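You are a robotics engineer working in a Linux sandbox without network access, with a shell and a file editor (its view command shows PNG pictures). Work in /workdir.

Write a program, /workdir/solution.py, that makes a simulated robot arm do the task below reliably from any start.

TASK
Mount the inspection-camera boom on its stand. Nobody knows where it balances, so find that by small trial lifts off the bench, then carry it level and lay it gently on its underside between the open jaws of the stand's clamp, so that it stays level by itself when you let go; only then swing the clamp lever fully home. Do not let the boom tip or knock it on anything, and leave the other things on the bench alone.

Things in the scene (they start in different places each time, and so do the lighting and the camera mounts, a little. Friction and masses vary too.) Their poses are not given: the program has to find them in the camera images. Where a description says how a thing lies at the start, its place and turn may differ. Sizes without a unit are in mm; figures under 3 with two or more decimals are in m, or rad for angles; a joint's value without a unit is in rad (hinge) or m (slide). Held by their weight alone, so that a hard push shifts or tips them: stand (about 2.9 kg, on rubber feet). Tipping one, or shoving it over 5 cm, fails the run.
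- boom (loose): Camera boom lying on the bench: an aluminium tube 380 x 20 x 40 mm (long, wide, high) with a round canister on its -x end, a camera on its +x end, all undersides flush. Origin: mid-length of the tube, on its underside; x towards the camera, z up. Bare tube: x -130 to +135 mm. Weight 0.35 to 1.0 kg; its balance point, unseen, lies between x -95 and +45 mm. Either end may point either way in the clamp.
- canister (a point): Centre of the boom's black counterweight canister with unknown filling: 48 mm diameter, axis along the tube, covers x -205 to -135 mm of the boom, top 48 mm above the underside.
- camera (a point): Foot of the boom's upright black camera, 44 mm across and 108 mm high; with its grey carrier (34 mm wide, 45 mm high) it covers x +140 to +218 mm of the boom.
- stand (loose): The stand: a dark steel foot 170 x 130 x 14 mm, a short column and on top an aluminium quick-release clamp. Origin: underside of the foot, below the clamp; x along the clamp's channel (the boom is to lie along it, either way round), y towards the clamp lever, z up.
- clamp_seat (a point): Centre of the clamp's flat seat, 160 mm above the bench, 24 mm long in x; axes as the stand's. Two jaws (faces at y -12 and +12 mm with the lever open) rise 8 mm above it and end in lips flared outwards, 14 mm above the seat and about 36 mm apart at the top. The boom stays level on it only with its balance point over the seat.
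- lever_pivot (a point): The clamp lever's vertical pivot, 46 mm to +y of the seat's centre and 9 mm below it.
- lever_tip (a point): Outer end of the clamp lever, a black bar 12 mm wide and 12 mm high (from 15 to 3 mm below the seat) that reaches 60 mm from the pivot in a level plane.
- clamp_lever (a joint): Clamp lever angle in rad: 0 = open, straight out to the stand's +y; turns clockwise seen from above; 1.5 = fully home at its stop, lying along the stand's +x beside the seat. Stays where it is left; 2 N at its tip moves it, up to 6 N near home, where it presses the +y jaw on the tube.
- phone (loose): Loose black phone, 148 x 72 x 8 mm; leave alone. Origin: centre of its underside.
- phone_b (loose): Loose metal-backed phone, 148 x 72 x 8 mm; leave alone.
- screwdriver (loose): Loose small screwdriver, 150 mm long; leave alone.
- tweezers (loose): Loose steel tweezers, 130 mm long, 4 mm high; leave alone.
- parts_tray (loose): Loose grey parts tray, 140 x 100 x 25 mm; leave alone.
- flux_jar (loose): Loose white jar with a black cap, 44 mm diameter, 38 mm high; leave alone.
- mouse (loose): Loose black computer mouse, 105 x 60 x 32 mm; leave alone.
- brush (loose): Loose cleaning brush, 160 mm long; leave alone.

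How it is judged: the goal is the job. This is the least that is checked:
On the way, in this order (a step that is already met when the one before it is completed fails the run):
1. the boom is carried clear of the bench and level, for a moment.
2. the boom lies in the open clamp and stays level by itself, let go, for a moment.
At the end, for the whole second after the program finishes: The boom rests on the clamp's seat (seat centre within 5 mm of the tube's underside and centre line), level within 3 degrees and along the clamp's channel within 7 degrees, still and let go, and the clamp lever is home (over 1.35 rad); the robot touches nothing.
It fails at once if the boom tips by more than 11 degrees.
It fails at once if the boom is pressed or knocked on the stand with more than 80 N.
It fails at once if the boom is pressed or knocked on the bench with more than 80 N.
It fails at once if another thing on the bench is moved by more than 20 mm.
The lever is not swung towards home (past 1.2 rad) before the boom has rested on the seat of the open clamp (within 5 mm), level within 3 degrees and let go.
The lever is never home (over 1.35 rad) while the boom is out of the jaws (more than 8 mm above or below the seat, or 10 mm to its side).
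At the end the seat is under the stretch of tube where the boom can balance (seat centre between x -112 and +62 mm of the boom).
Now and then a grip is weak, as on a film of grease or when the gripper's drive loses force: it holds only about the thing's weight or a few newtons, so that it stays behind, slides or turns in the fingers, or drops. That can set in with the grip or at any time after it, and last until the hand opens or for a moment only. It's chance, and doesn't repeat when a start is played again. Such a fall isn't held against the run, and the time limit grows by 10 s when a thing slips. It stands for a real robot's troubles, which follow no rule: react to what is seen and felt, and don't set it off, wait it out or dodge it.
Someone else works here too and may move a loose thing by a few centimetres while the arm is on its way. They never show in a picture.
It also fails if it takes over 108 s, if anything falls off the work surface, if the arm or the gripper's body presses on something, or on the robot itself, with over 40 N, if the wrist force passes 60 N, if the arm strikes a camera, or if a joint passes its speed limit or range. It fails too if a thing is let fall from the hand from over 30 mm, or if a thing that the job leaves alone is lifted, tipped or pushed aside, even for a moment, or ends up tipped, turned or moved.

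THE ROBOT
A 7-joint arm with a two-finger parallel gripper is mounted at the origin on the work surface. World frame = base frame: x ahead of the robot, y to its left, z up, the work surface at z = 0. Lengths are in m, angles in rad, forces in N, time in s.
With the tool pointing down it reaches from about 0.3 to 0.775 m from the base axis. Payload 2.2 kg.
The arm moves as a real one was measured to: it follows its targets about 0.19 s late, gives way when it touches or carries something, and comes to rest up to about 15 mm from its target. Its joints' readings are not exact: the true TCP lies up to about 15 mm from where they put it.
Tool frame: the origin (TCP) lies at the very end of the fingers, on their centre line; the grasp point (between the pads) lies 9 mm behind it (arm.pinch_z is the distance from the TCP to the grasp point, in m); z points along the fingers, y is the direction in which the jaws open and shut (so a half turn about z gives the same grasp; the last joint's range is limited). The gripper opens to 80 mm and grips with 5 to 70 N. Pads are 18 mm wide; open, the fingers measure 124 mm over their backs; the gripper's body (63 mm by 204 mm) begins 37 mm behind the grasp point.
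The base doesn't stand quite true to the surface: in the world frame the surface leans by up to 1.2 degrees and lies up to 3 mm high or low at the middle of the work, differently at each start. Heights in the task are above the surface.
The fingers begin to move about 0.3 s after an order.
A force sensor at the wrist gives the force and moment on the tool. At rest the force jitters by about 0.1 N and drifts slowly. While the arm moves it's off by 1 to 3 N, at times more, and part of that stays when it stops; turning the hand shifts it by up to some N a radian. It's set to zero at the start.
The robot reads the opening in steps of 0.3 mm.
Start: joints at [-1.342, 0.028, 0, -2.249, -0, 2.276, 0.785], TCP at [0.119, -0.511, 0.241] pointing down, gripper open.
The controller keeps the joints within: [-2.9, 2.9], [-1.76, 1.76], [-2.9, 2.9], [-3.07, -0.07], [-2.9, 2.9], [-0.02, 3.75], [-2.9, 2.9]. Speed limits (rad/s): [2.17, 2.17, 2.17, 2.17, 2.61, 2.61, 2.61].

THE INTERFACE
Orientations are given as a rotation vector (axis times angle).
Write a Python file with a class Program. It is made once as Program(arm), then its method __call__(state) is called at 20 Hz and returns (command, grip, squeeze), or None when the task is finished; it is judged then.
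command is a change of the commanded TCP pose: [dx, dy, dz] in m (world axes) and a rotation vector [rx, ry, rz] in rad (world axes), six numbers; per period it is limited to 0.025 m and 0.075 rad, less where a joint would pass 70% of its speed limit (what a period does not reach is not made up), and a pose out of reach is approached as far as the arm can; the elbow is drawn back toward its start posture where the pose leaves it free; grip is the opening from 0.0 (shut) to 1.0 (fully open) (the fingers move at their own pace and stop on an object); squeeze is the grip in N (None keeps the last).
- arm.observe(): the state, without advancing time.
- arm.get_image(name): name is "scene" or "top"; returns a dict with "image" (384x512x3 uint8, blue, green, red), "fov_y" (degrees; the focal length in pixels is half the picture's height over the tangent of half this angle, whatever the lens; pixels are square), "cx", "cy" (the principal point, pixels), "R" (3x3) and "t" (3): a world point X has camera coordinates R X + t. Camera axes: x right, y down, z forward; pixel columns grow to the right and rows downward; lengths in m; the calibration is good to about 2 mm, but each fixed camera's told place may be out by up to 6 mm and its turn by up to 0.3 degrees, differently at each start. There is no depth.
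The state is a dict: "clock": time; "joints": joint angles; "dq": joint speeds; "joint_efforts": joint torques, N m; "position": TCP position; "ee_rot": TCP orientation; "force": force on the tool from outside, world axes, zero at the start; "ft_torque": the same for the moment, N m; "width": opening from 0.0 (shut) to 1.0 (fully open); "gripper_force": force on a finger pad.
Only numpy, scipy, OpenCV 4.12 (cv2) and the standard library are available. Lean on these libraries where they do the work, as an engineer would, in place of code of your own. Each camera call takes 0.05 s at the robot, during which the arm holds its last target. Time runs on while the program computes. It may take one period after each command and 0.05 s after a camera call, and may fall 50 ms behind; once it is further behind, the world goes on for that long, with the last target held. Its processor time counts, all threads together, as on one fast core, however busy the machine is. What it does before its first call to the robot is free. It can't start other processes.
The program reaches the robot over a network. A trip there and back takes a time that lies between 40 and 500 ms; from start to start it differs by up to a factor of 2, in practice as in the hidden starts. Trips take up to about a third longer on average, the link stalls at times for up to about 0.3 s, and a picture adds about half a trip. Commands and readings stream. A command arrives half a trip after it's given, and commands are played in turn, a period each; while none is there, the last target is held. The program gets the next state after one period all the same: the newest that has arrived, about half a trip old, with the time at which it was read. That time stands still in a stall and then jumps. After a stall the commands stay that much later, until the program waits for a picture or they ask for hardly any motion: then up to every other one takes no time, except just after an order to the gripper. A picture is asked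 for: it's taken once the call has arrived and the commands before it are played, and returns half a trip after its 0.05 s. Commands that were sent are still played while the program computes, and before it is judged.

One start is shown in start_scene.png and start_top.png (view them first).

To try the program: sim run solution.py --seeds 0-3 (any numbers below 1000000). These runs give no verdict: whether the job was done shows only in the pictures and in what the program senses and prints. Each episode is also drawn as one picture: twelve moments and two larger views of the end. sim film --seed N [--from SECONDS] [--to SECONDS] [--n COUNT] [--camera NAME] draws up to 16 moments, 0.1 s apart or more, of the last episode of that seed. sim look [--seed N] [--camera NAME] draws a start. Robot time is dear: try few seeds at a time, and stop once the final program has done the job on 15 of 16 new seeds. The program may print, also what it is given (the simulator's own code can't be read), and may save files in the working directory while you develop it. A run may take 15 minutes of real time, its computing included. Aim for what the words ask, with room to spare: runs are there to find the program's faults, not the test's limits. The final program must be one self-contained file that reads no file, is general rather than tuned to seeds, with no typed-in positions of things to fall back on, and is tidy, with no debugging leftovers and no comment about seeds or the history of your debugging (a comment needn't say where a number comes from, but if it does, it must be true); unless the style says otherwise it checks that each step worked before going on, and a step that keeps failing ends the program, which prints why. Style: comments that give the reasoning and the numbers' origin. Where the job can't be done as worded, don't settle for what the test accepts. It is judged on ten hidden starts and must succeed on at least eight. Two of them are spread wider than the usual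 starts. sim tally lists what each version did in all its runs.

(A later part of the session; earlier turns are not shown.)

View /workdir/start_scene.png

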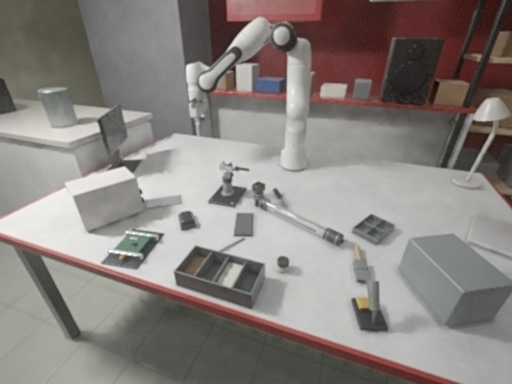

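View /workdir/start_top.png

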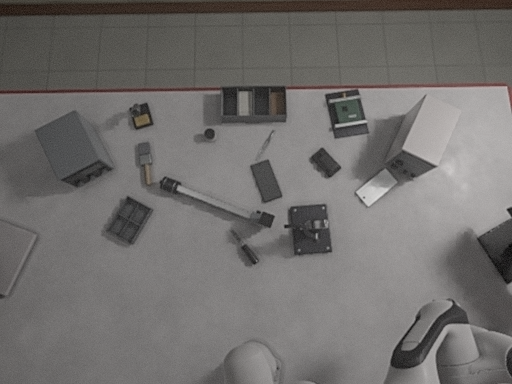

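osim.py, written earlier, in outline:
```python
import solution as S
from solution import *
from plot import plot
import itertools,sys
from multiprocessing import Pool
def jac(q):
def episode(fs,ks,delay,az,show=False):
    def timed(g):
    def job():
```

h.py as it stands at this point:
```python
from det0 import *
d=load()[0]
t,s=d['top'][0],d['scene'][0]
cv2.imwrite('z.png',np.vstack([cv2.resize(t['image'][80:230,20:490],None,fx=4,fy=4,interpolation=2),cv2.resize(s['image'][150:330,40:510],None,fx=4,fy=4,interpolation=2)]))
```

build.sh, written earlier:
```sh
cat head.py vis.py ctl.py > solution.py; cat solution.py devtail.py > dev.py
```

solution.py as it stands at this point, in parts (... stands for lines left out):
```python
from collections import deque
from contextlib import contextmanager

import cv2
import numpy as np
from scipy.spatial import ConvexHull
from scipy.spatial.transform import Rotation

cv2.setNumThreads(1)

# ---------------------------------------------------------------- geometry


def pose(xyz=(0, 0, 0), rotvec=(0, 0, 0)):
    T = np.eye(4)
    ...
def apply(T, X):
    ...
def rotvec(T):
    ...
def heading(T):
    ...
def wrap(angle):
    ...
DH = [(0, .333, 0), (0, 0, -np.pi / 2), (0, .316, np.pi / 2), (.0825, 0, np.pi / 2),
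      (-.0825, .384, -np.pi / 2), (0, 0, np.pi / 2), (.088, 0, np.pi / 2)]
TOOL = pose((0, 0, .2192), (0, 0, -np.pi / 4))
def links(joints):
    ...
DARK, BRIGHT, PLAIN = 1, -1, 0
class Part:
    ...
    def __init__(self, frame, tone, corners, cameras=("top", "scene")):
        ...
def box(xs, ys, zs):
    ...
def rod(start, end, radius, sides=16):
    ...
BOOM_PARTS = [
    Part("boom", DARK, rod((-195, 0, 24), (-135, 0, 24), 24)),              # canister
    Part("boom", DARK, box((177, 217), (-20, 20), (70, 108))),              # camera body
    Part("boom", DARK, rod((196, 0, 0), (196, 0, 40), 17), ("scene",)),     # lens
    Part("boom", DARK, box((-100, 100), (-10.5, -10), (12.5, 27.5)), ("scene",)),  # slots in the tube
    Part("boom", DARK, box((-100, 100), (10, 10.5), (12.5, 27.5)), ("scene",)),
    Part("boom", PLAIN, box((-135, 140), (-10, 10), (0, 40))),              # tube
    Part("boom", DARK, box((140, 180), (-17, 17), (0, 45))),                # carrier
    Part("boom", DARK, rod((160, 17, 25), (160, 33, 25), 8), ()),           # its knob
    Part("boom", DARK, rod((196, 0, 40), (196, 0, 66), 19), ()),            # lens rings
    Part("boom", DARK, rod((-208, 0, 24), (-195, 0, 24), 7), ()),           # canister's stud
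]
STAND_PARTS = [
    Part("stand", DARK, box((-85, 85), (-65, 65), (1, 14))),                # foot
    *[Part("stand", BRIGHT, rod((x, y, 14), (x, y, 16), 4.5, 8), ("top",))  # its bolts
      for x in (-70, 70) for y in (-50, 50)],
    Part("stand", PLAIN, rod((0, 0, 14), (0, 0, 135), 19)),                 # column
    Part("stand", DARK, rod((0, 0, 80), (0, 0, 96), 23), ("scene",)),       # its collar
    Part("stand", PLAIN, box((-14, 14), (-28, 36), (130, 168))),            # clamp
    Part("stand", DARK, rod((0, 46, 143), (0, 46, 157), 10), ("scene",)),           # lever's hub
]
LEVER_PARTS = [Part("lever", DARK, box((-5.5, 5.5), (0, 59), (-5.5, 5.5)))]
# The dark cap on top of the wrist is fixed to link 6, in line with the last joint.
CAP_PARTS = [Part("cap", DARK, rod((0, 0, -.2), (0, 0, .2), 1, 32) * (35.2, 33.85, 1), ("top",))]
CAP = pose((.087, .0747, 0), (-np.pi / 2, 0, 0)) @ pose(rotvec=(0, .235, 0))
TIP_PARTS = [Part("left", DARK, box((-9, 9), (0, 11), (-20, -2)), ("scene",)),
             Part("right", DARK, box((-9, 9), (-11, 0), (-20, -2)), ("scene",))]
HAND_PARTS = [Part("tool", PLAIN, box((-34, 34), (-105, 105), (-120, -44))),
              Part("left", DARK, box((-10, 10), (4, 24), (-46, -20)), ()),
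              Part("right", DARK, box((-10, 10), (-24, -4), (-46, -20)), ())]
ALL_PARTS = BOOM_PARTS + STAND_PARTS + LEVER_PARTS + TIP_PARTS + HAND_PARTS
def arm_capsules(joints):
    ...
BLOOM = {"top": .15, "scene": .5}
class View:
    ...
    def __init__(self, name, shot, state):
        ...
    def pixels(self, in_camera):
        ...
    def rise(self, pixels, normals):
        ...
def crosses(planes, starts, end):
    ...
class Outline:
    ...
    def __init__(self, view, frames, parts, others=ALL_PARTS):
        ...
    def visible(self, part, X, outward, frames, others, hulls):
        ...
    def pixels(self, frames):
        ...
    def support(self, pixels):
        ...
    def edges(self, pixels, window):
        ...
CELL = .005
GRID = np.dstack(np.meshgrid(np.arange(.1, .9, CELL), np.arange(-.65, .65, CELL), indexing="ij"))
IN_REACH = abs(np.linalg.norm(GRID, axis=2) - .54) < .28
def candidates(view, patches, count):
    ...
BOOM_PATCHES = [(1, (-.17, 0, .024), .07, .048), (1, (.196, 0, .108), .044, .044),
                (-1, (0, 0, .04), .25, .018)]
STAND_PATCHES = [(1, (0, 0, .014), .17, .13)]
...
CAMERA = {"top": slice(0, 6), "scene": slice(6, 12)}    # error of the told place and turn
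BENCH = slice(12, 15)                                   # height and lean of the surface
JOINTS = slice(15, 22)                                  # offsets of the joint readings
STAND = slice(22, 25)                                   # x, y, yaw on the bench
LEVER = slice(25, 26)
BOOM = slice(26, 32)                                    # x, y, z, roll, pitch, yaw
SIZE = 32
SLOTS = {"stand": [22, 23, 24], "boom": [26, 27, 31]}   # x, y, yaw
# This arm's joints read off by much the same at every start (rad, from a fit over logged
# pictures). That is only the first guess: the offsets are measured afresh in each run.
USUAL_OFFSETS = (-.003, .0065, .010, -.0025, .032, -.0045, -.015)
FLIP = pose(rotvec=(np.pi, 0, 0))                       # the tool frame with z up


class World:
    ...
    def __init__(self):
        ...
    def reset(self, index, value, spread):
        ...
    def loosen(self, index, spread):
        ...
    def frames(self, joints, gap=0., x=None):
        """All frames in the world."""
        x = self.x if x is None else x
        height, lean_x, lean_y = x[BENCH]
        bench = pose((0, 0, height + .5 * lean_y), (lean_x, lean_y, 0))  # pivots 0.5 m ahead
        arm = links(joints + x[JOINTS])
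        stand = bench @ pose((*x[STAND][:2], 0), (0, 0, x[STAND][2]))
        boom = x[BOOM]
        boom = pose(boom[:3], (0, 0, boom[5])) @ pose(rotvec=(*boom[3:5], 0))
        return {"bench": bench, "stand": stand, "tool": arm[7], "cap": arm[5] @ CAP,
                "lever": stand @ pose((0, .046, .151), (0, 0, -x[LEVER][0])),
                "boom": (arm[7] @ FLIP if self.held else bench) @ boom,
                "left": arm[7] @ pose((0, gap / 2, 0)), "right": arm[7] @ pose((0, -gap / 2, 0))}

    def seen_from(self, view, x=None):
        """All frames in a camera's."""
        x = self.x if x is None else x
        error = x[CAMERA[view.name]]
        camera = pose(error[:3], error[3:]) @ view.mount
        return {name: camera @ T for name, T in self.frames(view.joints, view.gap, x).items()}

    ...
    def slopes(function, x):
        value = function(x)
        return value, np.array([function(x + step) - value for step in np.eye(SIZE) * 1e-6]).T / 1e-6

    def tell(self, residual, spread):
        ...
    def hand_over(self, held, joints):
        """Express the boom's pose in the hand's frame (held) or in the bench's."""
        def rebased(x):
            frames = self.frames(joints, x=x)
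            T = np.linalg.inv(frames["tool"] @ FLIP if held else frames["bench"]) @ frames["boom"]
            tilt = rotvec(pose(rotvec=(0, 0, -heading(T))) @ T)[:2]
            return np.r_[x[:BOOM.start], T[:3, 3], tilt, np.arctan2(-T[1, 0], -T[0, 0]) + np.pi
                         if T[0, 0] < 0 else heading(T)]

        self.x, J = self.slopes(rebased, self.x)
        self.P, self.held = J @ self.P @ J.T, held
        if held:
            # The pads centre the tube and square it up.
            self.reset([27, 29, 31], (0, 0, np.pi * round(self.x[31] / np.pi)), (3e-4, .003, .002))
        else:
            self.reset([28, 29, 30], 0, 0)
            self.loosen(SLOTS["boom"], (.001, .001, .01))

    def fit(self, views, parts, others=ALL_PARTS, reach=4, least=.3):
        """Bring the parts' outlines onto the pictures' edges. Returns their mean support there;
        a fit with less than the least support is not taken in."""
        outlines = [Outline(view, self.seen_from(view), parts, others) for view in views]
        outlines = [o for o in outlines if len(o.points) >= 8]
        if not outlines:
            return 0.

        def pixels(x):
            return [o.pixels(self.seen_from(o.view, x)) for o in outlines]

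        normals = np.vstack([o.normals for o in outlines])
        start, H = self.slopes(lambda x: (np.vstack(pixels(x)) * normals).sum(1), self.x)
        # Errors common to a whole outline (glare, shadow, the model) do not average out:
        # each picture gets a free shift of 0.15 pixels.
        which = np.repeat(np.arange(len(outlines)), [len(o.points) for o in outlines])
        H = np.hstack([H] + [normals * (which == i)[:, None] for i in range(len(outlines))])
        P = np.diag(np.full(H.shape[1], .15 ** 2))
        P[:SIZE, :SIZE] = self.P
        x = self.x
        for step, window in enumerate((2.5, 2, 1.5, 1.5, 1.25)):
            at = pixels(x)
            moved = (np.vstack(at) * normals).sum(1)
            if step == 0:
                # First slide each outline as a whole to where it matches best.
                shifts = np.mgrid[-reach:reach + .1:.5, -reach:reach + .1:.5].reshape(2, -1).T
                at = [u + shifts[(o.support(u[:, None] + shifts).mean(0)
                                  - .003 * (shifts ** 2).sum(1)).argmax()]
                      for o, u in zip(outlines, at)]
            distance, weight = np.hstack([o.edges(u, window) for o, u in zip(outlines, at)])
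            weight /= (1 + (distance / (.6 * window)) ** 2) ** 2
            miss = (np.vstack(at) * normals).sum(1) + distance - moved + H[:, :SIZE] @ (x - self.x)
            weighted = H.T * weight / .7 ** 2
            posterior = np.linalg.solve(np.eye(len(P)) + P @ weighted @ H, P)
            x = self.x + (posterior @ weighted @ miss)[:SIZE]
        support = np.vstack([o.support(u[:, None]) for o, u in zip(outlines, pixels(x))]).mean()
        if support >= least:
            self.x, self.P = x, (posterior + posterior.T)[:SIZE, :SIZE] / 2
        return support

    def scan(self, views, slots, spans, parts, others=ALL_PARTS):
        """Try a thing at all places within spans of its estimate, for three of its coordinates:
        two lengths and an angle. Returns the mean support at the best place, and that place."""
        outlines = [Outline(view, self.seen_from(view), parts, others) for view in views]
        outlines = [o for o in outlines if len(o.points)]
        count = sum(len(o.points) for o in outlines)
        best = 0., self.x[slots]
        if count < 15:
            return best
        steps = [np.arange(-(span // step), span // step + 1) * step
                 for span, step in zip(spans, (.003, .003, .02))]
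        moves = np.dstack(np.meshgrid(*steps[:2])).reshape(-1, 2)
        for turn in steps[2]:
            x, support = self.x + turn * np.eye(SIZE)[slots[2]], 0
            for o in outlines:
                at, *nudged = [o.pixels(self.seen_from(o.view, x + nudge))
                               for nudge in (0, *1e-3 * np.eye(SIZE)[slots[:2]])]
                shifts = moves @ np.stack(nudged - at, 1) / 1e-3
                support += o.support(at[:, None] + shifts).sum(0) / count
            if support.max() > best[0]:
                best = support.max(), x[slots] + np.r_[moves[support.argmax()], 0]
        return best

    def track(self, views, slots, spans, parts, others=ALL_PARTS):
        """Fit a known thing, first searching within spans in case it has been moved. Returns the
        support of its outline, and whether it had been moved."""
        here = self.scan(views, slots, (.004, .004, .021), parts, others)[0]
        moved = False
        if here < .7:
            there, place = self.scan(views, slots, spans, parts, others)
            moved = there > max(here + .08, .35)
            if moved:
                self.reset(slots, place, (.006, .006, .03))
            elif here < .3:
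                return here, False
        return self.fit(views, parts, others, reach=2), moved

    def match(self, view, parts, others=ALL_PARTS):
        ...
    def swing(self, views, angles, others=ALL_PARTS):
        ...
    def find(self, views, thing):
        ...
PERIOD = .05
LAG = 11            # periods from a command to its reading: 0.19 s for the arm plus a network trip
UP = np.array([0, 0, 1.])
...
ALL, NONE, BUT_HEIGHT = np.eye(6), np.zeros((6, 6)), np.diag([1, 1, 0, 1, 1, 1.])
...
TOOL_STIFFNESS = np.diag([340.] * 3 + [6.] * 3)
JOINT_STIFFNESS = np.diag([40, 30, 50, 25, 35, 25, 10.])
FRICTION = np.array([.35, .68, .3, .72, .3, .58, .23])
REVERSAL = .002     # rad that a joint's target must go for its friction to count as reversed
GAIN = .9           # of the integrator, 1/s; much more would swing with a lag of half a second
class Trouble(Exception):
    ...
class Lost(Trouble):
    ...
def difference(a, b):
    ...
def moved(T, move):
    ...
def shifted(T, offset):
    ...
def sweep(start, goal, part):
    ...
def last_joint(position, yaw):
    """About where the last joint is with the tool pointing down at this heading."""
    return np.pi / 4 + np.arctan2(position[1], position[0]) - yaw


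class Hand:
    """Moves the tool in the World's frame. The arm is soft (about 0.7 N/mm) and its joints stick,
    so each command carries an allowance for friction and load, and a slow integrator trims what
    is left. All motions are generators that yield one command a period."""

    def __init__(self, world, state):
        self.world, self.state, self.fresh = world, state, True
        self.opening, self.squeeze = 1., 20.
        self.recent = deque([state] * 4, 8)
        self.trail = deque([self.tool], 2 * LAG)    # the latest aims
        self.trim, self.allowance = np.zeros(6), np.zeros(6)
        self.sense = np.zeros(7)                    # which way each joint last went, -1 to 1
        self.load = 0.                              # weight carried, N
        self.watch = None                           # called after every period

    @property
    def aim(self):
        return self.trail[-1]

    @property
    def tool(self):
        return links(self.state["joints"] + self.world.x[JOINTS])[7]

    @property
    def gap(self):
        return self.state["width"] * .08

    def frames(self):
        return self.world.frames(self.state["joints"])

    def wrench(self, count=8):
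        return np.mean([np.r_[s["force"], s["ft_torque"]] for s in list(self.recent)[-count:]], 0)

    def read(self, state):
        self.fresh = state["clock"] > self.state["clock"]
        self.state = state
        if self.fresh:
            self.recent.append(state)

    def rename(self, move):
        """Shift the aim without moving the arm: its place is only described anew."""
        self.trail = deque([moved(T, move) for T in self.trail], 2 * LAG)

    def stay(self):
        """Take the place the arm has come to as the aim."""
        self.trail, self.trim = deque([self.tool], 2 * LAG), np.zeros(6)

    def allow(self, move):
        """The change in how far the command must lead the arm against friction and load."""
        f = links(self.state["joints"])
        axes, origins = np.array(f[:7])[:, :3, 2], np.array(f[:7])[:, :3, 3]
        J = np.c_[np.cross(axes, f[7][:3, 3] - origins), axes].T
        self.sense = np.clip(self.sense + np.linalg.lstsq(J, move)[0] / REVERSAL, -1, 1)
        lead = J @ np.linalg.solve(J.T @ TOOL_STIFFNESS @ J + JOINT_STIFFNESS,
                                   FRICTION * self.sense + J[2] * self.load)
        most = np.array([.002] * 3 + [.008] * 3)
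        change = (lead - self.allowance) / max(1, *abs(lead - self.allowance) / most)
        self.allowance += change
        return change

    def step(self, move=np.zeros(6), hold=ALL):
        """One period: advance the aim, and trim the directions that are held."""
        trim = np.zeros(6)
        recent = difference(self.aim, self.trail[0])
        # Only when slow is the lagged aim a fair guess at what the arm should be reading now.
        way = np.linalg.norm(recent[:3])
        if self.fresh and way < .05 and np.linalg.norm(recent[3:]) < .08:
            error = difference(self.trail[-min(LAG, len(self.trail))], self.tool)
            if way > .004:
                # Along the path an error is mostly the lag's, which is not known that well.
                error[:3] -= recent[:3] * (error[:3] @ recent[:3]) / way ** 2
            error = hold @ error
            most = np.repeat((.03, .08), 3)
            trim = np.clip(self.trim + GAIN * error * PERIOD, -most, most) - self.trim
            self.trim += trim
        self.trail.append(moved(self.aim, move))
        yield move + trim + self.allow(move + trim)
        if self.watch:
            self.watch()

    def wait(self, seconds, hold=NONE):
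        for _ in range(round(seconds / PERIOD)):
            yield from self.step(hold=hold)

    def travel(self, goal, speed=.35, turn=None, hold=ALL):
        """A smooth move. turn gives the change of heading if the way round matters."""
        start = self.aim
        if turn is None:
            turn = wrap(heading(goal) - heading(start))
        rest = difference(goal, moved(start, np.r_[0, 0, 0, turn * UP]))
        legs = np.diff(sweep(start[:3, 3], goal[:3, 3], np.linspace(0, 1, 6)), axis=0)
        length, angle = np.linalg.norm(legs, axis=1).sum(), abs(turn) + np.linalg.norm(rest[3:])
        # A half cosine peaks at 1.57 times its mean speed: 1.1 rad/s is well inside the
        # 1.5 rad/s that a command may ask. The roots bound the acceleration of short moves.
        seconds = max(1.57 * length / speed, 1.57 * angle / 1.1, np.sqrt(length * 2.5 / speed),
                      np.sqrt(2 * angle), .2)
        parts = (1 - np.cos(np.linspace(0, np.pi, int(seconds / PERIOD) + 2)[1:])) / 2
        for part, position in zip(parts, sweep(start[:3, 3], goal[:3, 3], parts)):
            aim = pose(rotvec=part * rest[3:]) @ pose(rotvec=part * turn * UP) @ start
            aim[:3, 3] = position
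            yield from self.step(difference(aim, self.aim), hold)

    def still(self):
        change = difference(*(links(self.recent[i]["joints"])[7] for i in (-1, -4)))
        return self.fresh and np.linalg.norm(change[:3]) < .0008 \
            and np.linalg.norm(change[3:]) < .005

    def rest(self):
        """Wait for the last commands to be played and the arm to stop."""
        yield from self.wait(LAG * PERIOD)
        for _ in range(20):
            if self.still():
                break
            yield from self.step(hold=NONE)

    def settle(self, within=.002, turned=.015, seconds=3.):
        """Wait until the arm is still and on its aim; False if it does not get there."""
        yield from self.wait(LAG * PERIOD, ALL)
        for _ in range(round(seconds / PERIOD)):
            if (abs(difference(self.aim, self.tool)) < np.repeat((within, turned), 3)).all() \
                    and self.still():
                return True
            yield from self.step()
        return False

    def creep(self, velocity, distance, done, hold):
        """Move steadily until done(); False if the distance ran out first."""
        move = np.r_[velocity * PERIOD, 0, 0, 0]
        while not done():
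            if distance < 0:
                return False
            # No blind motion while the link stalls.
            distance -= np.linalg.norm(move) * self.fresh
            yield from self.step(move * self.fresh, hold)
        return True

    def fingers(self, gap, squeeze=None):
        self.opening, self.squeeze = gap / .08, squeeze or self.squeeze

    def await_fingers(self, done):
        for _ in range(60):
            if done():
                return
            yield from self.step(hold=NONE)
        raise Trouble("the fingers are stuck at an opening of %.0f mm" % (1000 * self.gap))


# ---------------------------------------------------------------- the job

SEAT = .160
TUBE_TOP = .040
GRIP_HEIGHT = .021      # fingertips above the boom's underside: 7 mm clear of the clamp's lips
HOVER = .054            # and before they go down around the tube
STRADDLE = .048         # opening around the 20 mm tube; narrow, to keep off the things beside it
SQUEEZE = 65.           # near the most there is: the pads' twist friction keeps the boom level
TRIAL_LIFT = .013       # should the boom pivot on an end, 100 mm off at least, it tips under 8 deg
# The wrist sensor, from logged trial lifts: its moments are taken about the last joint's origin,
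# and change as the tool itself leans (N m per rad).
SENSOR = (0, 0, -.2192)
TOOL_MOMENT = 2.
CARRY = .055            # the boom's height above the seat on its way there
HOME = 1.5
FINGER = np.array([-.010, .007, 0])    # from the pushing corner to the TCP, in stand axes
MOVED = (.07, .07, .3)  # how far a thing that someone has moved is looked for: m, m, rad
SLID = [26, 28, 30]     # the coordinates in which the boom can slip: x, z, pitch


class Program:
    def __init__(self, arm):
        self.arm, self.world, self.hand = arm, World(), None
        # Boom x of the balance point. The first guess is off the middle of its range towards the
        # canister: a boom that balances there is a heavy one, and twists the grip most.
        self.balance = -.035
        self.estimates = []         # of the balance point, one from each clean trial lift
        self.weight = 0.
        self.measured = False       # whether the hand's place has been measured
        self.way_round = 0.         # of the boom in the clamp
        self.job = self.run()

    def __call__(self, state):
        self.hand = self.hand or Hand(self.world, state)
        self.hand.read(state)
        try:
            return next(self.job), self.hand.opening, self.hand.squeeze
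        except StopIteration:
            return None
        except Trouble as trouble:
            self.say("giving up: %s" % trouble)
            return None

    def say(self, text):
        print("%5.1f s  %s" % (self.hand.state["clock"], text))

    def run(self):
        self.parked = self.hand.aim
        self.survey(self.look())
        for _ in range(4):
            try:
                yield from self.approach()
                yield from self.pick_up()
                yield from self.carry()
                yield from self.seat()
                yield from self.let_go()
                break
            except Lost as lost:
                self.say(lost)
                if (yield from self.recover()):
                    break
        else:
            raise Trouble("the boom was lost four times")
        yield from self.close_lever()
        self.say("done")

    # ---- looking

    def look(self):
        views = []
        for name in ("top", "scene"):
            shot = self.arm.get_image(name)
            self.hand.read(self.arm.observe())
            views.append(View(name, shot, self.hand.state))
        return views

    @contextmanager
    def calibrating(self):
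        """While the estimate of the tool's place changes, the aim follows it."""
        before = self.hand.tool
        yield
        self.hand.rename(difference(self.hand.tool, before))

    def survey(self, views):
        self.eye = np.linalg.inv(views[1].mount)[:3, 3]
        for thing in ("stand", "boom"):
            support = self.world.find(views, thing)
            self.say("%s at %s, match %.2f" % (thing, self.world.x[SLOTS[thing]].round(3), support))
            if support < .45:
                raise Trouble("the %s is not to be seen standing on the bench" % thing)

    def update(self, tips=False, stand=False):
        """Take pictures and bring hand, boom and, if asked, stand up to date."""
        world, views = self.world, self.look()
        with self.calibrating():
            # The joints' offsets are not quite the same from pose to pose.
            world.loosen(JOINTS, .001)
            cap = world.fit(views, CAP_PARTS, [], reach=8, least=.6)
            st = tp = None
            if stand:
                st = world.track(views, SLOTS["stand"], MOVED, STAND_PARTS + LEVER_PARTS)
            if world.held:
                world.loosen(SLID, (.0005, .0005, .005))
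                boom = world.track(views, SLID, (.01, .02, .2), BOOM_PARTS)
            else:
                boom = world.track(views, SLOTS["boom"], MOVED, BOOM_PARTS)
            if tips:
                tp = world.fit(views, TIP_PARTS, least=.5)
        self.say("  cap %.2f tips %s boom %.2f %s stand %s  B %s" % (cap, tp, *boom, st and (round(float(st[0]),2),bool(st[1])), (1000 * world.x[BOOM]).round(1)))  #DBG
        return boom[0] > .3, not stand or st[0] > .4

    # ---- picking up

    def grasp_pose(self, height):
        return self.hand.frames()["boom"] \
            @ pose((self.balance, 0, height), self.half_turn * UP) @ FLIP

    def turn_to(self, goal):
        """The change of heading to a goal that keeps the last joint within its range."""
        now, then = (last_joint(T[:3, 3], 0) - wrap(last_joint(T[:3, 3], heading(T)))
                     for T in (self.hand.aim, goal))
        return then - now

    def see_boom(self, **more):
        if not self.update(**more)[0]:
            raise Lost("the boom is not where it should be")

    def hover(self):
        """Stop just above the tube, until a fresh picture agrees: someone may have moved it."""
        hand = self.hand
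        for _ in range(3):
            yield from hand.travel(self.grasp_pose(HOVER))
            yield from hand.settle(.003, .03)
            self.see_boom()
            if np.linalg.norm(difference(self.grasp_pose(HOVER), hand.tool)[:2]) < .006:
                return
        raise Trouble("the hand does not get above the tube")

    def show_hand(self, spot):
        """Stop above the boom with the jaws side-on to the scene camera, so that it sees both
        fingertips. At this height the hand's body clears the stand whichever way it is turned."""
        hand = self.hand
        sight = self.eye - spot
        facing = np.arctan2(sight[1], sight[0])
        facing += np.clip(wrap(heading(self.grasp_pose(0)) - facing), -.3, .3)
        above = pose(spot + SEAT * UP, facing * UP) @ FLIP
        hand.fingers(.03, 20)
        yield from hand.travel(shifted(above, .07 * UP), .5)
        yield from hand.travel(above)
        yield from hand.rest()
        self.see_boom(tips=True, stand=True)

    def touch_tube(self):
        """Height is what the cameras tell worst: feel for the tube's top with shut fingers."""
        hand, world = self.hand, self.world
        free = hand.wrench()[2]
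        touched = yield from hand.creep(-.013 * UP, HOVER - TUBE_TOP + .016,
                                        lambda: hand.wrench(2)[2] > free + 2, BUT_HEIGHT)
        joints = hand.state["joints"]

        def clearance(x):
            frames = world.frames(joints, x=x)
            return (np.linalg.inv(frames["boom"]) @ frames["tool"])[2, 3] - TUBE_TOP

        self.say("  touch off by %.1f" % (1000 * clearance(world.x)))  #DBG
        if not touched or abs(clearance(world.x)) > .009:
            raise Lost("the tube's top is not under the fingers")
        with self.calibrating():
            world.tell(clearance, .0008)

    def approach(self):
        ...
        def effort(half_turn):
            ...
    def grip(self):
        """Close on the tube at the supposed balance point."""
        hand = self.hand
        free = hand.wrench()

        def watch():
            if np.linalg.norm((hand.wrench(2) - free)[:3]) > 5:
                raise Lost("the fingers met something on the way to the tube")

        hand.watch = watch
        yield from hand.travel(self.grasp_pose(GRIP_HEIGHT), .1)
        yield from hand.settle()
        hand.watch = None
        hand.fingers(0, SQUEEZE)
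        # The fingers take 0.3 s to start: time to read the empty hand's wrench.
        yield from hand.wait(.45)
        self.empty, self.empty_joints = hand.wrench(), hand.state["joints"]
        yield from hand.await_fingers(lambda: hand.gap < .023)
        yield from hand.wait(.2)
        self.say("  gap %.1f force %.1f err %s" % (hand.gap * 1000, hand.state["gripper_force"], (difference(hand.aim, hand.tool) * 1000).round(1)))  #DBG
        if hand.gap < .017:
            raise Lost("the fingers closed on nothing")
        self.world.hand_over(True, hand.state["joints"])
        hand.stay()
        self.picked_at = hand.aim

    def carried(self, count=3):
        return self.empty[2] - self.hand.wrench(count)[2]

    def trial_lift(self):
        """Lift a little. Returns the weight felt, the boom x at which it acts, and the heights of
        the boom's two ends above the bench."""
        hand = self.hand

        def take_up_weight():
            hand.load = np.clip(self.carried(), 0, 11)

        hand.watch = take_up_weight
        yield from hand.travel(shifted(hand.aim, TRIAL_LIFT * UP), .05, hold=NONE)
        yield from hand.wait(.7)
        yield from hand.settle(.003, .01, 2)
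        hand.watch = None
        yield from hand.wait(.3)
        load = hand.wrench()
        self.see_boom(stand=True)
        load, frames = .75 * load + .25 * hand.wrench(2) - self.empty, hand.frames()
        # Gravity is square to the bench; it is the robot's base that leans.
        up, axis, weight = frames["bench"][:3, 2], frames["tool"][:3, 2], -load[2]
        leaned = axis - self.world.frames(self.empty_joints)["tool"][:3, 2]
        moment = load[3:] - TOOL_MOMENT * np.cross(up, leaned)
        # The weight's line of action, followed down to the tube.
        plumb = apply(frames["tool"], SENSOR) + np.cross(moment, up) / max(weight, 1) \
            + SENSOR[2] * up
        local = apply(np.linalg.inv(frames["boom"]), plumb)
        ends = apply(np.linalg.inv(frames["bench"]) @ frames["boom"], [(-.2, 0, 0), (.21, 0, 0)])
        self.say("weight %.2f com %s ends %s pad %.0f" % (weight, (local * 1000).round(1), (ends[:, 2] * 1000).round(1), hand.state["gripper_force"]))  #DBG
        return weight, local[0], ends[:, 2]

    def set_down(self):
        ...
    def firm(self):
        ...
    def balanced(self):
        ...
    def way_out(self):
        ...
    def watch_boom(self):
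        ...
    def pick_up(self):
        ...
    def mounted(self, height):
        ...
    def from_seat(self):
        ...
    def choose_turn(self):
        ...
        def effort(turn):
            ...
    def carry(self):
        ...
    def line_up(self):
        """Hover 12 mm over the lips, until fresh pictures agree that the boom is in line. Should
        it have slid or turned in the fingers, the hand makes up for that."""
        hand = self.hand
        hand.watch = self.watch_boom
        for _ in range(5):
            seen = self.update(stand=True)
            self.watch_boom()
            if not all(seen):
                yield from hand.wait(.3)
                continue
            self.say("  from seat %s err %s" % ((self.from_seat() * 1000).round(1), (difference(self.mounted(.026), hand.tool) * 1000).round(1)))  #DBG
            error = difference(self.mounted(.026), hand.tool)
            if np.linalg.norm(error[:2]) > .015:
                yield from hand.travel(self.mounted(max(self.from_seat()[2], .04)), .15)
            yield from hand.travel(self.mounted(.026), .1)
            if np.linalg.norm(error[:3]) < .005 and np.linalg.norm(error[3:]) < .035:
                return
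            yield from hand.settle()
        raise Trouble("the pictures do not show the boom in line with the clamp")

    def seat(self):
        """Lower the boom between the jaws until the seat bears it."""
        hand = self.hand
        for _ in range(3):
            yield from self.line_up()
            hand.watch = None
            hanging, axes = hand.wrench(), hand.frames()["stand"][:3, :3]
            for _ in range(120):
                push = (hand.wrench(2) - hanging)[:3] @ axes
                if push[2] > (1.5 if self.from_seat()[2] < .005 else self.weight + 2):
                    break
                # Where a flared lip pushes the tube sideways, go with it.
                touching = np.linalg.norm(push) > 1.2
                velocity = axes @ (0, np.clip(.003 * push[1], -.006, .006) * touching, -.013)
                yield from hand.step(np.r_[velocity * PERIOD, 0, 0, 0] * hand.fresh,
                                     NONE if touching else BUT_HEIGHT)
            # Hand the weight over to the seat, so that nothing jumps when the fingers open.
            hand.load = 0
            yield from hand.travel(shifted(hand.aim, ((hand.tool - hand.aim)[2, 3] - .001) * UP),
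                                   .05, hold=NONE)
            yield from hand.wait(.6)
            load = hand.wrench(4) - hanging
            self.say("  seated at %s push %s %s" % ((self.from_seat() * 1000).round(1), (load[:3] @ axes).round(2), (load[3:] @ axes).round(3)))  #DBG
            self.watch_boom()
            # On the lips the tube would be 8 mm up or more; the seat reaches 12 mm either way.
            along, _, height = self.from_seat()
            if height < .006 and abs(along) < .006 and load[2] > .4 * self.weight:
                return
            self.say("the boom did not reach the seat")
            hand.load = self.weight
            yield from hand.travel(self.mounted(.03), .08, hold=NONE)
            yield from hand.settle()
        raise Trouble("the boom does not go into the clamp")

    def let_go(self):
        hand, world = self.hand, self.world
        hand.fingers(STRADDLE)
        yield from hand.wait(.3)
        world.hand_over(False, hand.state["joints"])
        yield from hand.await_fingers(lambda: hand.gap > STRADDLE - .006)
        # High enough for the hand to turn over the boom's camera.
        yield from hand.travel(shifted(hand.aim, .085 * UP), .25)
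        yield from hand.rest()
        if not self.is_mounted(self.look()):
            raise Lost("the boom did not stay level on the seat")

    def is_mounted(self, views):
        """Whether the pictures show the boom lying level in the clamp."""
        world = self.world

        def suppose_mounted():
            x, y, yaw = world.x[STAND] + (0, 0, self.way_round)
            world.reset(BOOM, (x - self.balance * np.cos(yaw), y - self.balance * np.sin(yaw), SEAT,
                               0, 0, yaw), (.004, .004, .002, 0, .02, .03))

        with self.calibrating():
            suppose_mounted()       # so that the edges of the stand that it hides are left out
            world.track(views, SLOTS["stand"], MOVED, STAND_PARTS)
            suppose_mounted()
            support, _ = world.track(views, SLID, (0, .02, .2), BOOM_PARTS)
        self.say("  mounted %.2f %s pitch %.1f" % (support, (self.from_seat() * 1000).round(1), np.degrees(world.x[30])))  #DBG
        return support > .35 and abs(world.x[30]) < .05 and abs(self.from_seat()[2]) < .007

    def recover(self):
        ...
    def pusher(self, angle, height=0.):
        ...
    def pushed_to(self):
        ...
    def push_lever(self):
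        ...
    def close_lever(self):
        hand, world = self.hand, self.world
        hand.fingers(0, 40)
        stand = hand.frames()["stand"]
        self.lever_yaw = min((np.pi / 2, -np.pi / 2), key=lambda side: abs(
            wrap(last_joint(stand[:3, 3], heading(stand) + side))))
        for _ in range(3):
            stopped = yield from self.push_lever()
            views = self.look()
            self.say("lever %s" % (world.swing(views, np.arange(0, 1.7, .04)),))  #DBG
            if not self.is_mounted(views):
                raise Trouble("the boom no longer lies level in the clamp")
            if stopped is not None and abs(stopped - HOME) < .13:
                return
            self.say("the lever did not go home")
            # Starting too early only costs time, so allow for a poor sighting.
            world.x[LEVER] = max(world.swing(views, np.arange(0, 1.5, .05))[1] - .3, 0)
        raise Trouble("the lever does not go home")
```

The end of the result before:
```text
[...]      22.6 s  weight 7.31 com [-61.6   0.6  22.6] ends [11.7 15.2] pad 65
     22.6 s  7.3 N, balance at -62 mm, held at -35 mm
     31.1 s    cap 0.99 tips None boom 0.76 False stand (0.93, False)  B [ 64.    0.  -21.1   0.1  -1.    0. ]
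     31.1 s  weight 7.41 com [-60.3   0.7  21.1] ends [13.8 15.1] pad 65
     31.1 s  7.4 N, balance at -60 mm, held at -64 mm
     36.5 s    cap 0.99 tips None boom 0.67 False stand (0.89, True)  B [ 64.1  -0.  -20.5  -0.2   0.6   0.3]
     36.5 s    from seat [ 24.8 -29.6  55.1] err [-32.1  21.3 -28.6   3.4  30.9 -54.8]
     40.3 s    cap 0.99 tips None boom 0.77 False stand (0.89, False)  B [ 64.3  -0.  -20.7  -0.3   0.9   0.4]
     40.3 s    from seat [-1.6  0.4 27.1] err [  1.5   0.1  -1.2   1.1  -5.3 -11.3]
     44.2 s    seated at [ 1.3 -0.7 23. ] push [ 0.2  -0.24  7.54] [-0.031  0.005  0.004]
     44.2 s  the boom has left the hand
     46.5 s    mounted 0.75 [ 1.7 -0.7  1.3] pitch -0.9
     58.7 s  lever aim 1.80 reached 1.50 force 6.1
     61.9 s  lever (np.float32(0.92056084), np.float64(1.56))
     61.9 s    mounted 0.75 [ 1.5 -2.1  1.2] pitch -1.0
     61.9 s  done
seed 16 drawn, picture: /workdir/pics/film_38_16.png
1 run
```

```bash
cd /workdir; python3 - <<'E'
import re
s=open('ctl.py').read()
def rep(a,b):
    global s
    assert a in s,a
    s=s.replace(a,b)
s=''.join(l for l in s.splitlines(True) if '#DBG' not in l)
a=s.index("    def update(self"); b=s.index("    # ---- picking up")
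s=s[:a]+'''    def update(self, tips=False, stand=False):
        """Take pictures and bring the hand, the boom and, if asked, the stand up to date.
        Returns whether those things were seen."""
        world, views, seen = self.world, self.look(), True
        with self.calibrating():
            # The joints' offsets need not be quite the same from pose to pose.
            world.loosen(JOINTS, .0007)
            world.fit(views, CAP_PARTS, [], reach=8, least=.6)
            if stand:
                seen = world.track(views, SLOTS["stand"], MOVED, STAND_PARTS + LEVER_PARTS) > SEEN
            if world.held:
                world.loosen(SLID, (.0005, .0005, .005))
                seen &= world.track(views, SLID, (.01, .022, .2), BOOM_PARTS) > SEEN
            else:
                seen &= world.track(views, SLOTS["boom"], MOVED, BOOM_PARTS) > SEEN
            if tips:
                world.fit(views, TIP_PARTS, reach=3, least=.6)
        return seen

    def see_things(self, **more):
        if not self.update(**more):
            raise Lost("the pictures do not show things where they should be")

'''+s[b:]
a=s.index("    def see_boom"); b=s.index("    def hover"); s=s[:a]+s[b:]
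s=s.replace("self.see_boom(","self.see_things(").replace("if not all(seen):","if not seen:")
rep("support, _ = world.track","support = world.track"); rep("return support > .35 and abs(world.x[30]) < .05 and abs(self.from_seat()[2]) < .007",
'''pitch, place = world.x[PITCH], self.from_seat()
        self.say("boom seen at %s mm from the seat, %.1f deg off level, match %.2f"
                 % ((1000 * place).round(1), np.degrees(pitch), support))
        return support > SEEN and abs(pitch) < np.radians(3) and abs(place[1:]).max() < .007''')
rep("SLID = [26, 28, 30]     # the coordinates in which the boom can slip: x, z, pitch","SLID = [BOOM_X, BOOM_Z, PITCH]      # the coordinates in which the boom can slip in the fingers")
rep("support < .45","support < .5")
rep('''            hand.watch = None
            hanging,''','''            hanging,''')
rep('''            self.watch_boom()
            # On the lips''','''            # On the lips''')
rep('''        hand, world = self.hand, self.world
        hand.fingers(STRADDLE)
''','''        hand, world = self.hand, self.world
        hand.watch = None
        hand.fingers(STRADDLE)
''')
rep('''        hand = self.hand
        hand.watch = self.watch_boom
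        for _ in range(5):''','''        hand = self.hand
        for _ in range(5):''')
rep('''            if stopped is not None and abs(stopped - HOME) < .13:
                return
''','''            if stopped is not None and abs(stopped - HOME) < .13:
                self.say("the lever is at its stop, %.2f rad by the fingers' place" % stopped)
                return
''')
rep('''        self.job = self.run()
''','''        self.half_turn = 0.         # of the hand on the boom
        self.lever_yaw = 0.         # of the hand at the lever
        self.parked = self.eye = None           # the tool's start pose, the scene camera's place
        self.picked_at = None                   # the tool's pose at the last grip,
        self.empty = self.empty_joints = None   # and the wrench and joints just before it
        self.job = self.run()
''')
rep('''    def carried(self, count=3):
        return self.empty[2] - self.hand.wrench(count)[2]''','''    def carried(self):
        return self.empty[2] - self.hand.wrench(3)[2]''')
rep("HOME = 1.5\n","HOME = 1.5              # the lever's angle at its stop\n")
rep("SEAT = .160\nTUBE_TOP = .040\n","SEAT = .160             # above the bench\nTUBE_TOP = .040\n")
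open('ctl.py','w').write(s)

s=open('vis.py').read()
rep('''Returns the
        support of its outline, and whether it had been moved."""''','''Returns the
        support of its outline."""''')
rep('''        moved = False
        if here < .7:
            there, place = self.scan(views, slots, spans, parts, others)
            moved = there > max(here + .08, .35)
            if moved:
                self.reset(slots, place, (.006, .006, .03))
            elif here < .3:
                return here, False
        return self.fit(views, parts, others, reach=2), moved''','''        if here < .7:
            there, place = self.scan(views, slots, spans, parts, others)
            if there > max(here + .08, SEEN):
                self.reset(slots, place, (.006, .006, .03))
            elif here < .3:
                return here
        return self.fit(views, parts, others, reach=2)''')
rep('''SLOTS = {"stand": [22, 23, 24], "boom": [26, 27, 31]}   # x, y, yaw
''','''BOOM_X, BOOM_Y, BOOM_Z, ROLL, PITCH, YAW = range(26, 32)
SLOTS = {"stand": [22, 23, 24], "boom": [BOOM_X, BOOM_Y, YAW]}      # x, y, yaw
SEEN = .35      # least support of an outline that counts as a sighting; true ones get 0.55 and up
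''')
rep("self.reset([27, 29, 31], (0, 0, np.pi * round(self.x[31] / np.pi)), (3e-4, .003, .002))","self.reset([BOOM_Y, ROLL, YAW], (0, 0, np.pi * round(self.x[YAW] / np.pi)),\n                       (3e-4, .003, .002))")
rep("self.reset([28, 29, 30], 0, 0)","self.reset([BOOM_Z, ROLL, PITCH], 0, 0)")
rep('''            return np.r_[x[:BOOM.start], T[:3, 3], tilt, np.arctan2(-T[1, 0], -T[0, 0]) + np.pi
                         if T[0, 0] < 0 else heading(T)]''','''            # In the hand the yaw is near 0 or a half turn, so it must not wrap at either.
            return np.r_[x[:BOOM.start], T[:3, 3], tilt, wrap(heading(T) - 1) + 1]''')
rep("# The dark cap on top of the wrist is fixed to link 6, in line with the last joint.","# The dark cap on top of the wrist is fixed to link 6, in line with the last joint: a slanted\n# ellipse, fitted to logged pictures. The top camera sees it when the arm hides the hand.")
rep('''        return value, np.array([function(x + step) - value for step in np.eye(SIZE) * 1e-6]).T / 1e-6''','''        changes = [function(x + step) - value for step in np.eye(SIZE) * 1e-6]
        return value, np.array(changes).T / 1e-6''')
rep('''        x = self.x
        for step, window''','''        x = self.x
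        # The window narrows as the fit closes in. Single edge points scatter by 0.4 pixels, but
        # neighbours share their errors, so each is counted as good to 0.7.
        for step, window''')
rep("start, H = self.slopes","_, H = self.slopes")
rep("import cv2\n","import cv2\n")
rep("cv2.setNumThreads(1)","cv2.setNumThreads(1)        # all threads' time counts, and the pictures are small")
open('vis.py','w').write(s)
open('head.py','w').write('''"""Mount the camera boom on its stand.

1. Find boom and stand by fitting models of their outlines to both cameras' pictures.
2. Measure the hand in the same pictures and by a touch on the tube: neither the cameras nor the
   joint readings are good enough by themselves for jaws with 8 mm of lead-in.
3. Lift the boom a little, read from the wrist's moment where it balances, grip it there, repeat.
4. Carry it over, line it up by sight and lower it by feel, balance point over the seat.
5. Let go, see that it stays level, and push the lever round to its stop.
"""
from collections import deque
from contextlib import contextmanager

''')
E
sh build.sh; awk 'length>100{print FILENAME": "FNR}' solution.py; cat > kin.py <<'E'
from solution import *
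from osim import jac
from multiprocessing import Pool
np.set_printoptions(precision=2,suppress=True,linewidth=200)
lo=np.array([-2.9,-1.76,-2.9,-3.07,-2.9,-.02,-2.9]);hi=np.array([2.9,1.76,2.9,-.07,2.9,3.75,2.9]);vm=np.array([2.17]*4+[2.61]*3)
def one(seed):
    r=np.random.default_rng(seed); q=np.array([-1.342,.028,0,-2.249,0,2.276,.785]); side=r.choice([-1,1])
    st=lambda t:dict(clock=t,joints=q.copy(),force=np.zeros(3),ft_torque=np.zeros(3),width=.6)
    p=Program(None); w=p.world; h=p.hand=Hand(w,st(0)); p.eye=np.array([1.41,.27,.65]); p.update=lambda **k:True; h.allow=lambda m:0
    w.x[STAND]=r.uniform(.34,.66),side*r.uniform(.05,.38),r.uniform(-.8,.8)
    w.x[SLOTS['boom']]=r.uniform(.36,.66),-side*r.uniform(.05,.35),r.uniform(-np.pi,np.pi); p.balance=r.uniform(-.095,.045); ph=['']
    def none(): yield from ()
    p.touch_tube=none
    def job():
        ph[0]='app'; yield from p.approach(); yield from h.travel(p.grasp_pose(GRIP_HEIGHT),.1); w.hand_over(True,q)
        ph[0]='carry'; yield from h.travel(shifted(h.aim,.2*UP)); yield from p.carry(); yield from h.travel(p.mounted(0)); w.hand_over(False,q)
        ph[0]='lever'; yield from h.travel(shifted(h.aim,.085*UP)); S=h.frames()['stand']
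        p.lever_yaw=min((np.pi/2,-np.pi/2),key=lambda s:abs(wrap(last_joint(S[:3,3],heading(S)+s)))); yield from p.push_lever()
    C=links(q)[7]; t=0; res={}
    try:
      for c in job():
        C=moved(C,c); q0=q
        for _ in range(2): J,T=jac(q); Ji=J.T@np.linalg.inv(J@J.T+1e-5*np.eye(6)); q=q+Ji@difference(C,T)-(np.eye(7)-Ji@J)[:,2]*q[2]*.02
        t+=.05; h.read(st(t)); room=min(np.linalg.norm(apply(h.frames()['boom'],np.linspace((-.21,0,0),(.22,0,0),9))[:,:2],axis=1)) if w.held else 1
        res[ph[0]]=np.minimum(res.get(ph[0],9),[min(*(q-lo),*(hi-q)),.7-(abs(q-q0)/.05/vm).max(),room-.15])
    except Trouble as e: res['T']=np.array([-9,0,0])
    return seed,w.x[STAND],p.balance,res
R=Pool(4).map(one,range(200)); bad=[r for r in R if min(v.min() for v in r[3].values())<0]; print(len(bad))
for r in bad: print(r[0],r[1],round(r[2],3),{k:v for k,v in r[3].items() if v.min()<0})
E
python3 kin.py
```

```text
solution.py: 96
solution.py: 1079
18
4 [ 0.5   0.37 -0.67] -0.071 {'lever': array([ -2.06, -20.76,   0.85])}
7 [ 0.63  0.31 -0.44] 0.02 {'lever': array([ -470.36, -1506.14,     0.85])}
13 [ 0.61  0.32 -0.38] -0.095 {'lever': array([-191.63, -686.21,    0.85])}
19 [ 0.64  0.14 -0.7 ] -0.02 {'lever': array([-144.42, -861.36,    0.85])}
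28 [ 0.62  0.3  -0.75] 0.038 {'lever': array([ -339.05, -1032.05,     0.85])}
33 [ 0.52  0.35 -0.39] -0.019 {'lever': array([ 0.13, -4.38,  0.85])}
40 [ 0.56  0.36 -0.7 ] -0.048 {'lever': array([-278.73, -944.77,    0.85])}
60 [ 0.35 -0.07  0.78] 0.044 {'lever': array([-0.25,  0.13,  0.85])}
80 [0.35 0.06 0.15] 0.014 {'carry': array([ 0.22,  0.33, -0.01])}
89 [ 0.59  0.29 -0.77] -0.002 {'lever': array([ -227.49, -1104.39,     0.85])}
91 [ 0.63  0.32 -0.33] 0.03 {'lever': array([ -385.76, -1965.96,     0.85])}
109 [ 0.61  0.3  -0.27] -0.024 {'lever': array([ -155.87, -1319.55,     0.85])}
142 [ 0.37 -0.26  0.74] -0.059 {'lever': array([-0.  ,  0.24,  0.85])}
150 [ 0.64  0.31 -0.27] -0.08 {'lever': array([-277.58, -597.53,    0.85])}
163 [ 0.35 -0.24  0.48] -0.083 {'lever': array([-0.07,  0.23,  0.85])}
179 [ 0.64  0.37 -0.59] 0.028 {'lever': array([ -453.37, -1487.27,     0.85])}
183 [ 0.63  0.28 -0.67] -0.044 {'lever': array([ -383.78, -1911.16,     0.85])}
189 [ 0.39 -0.2   0.52] -0.087 {'lever': array([-0.  ,  0.27,  0.85])}
/workdir/solution.py:1214: RuntimeWarning: invalid value encountered in arcsin
  return np.arctan2(x, y) + np.arcsin(.006 / np.hypot(x, y))
```

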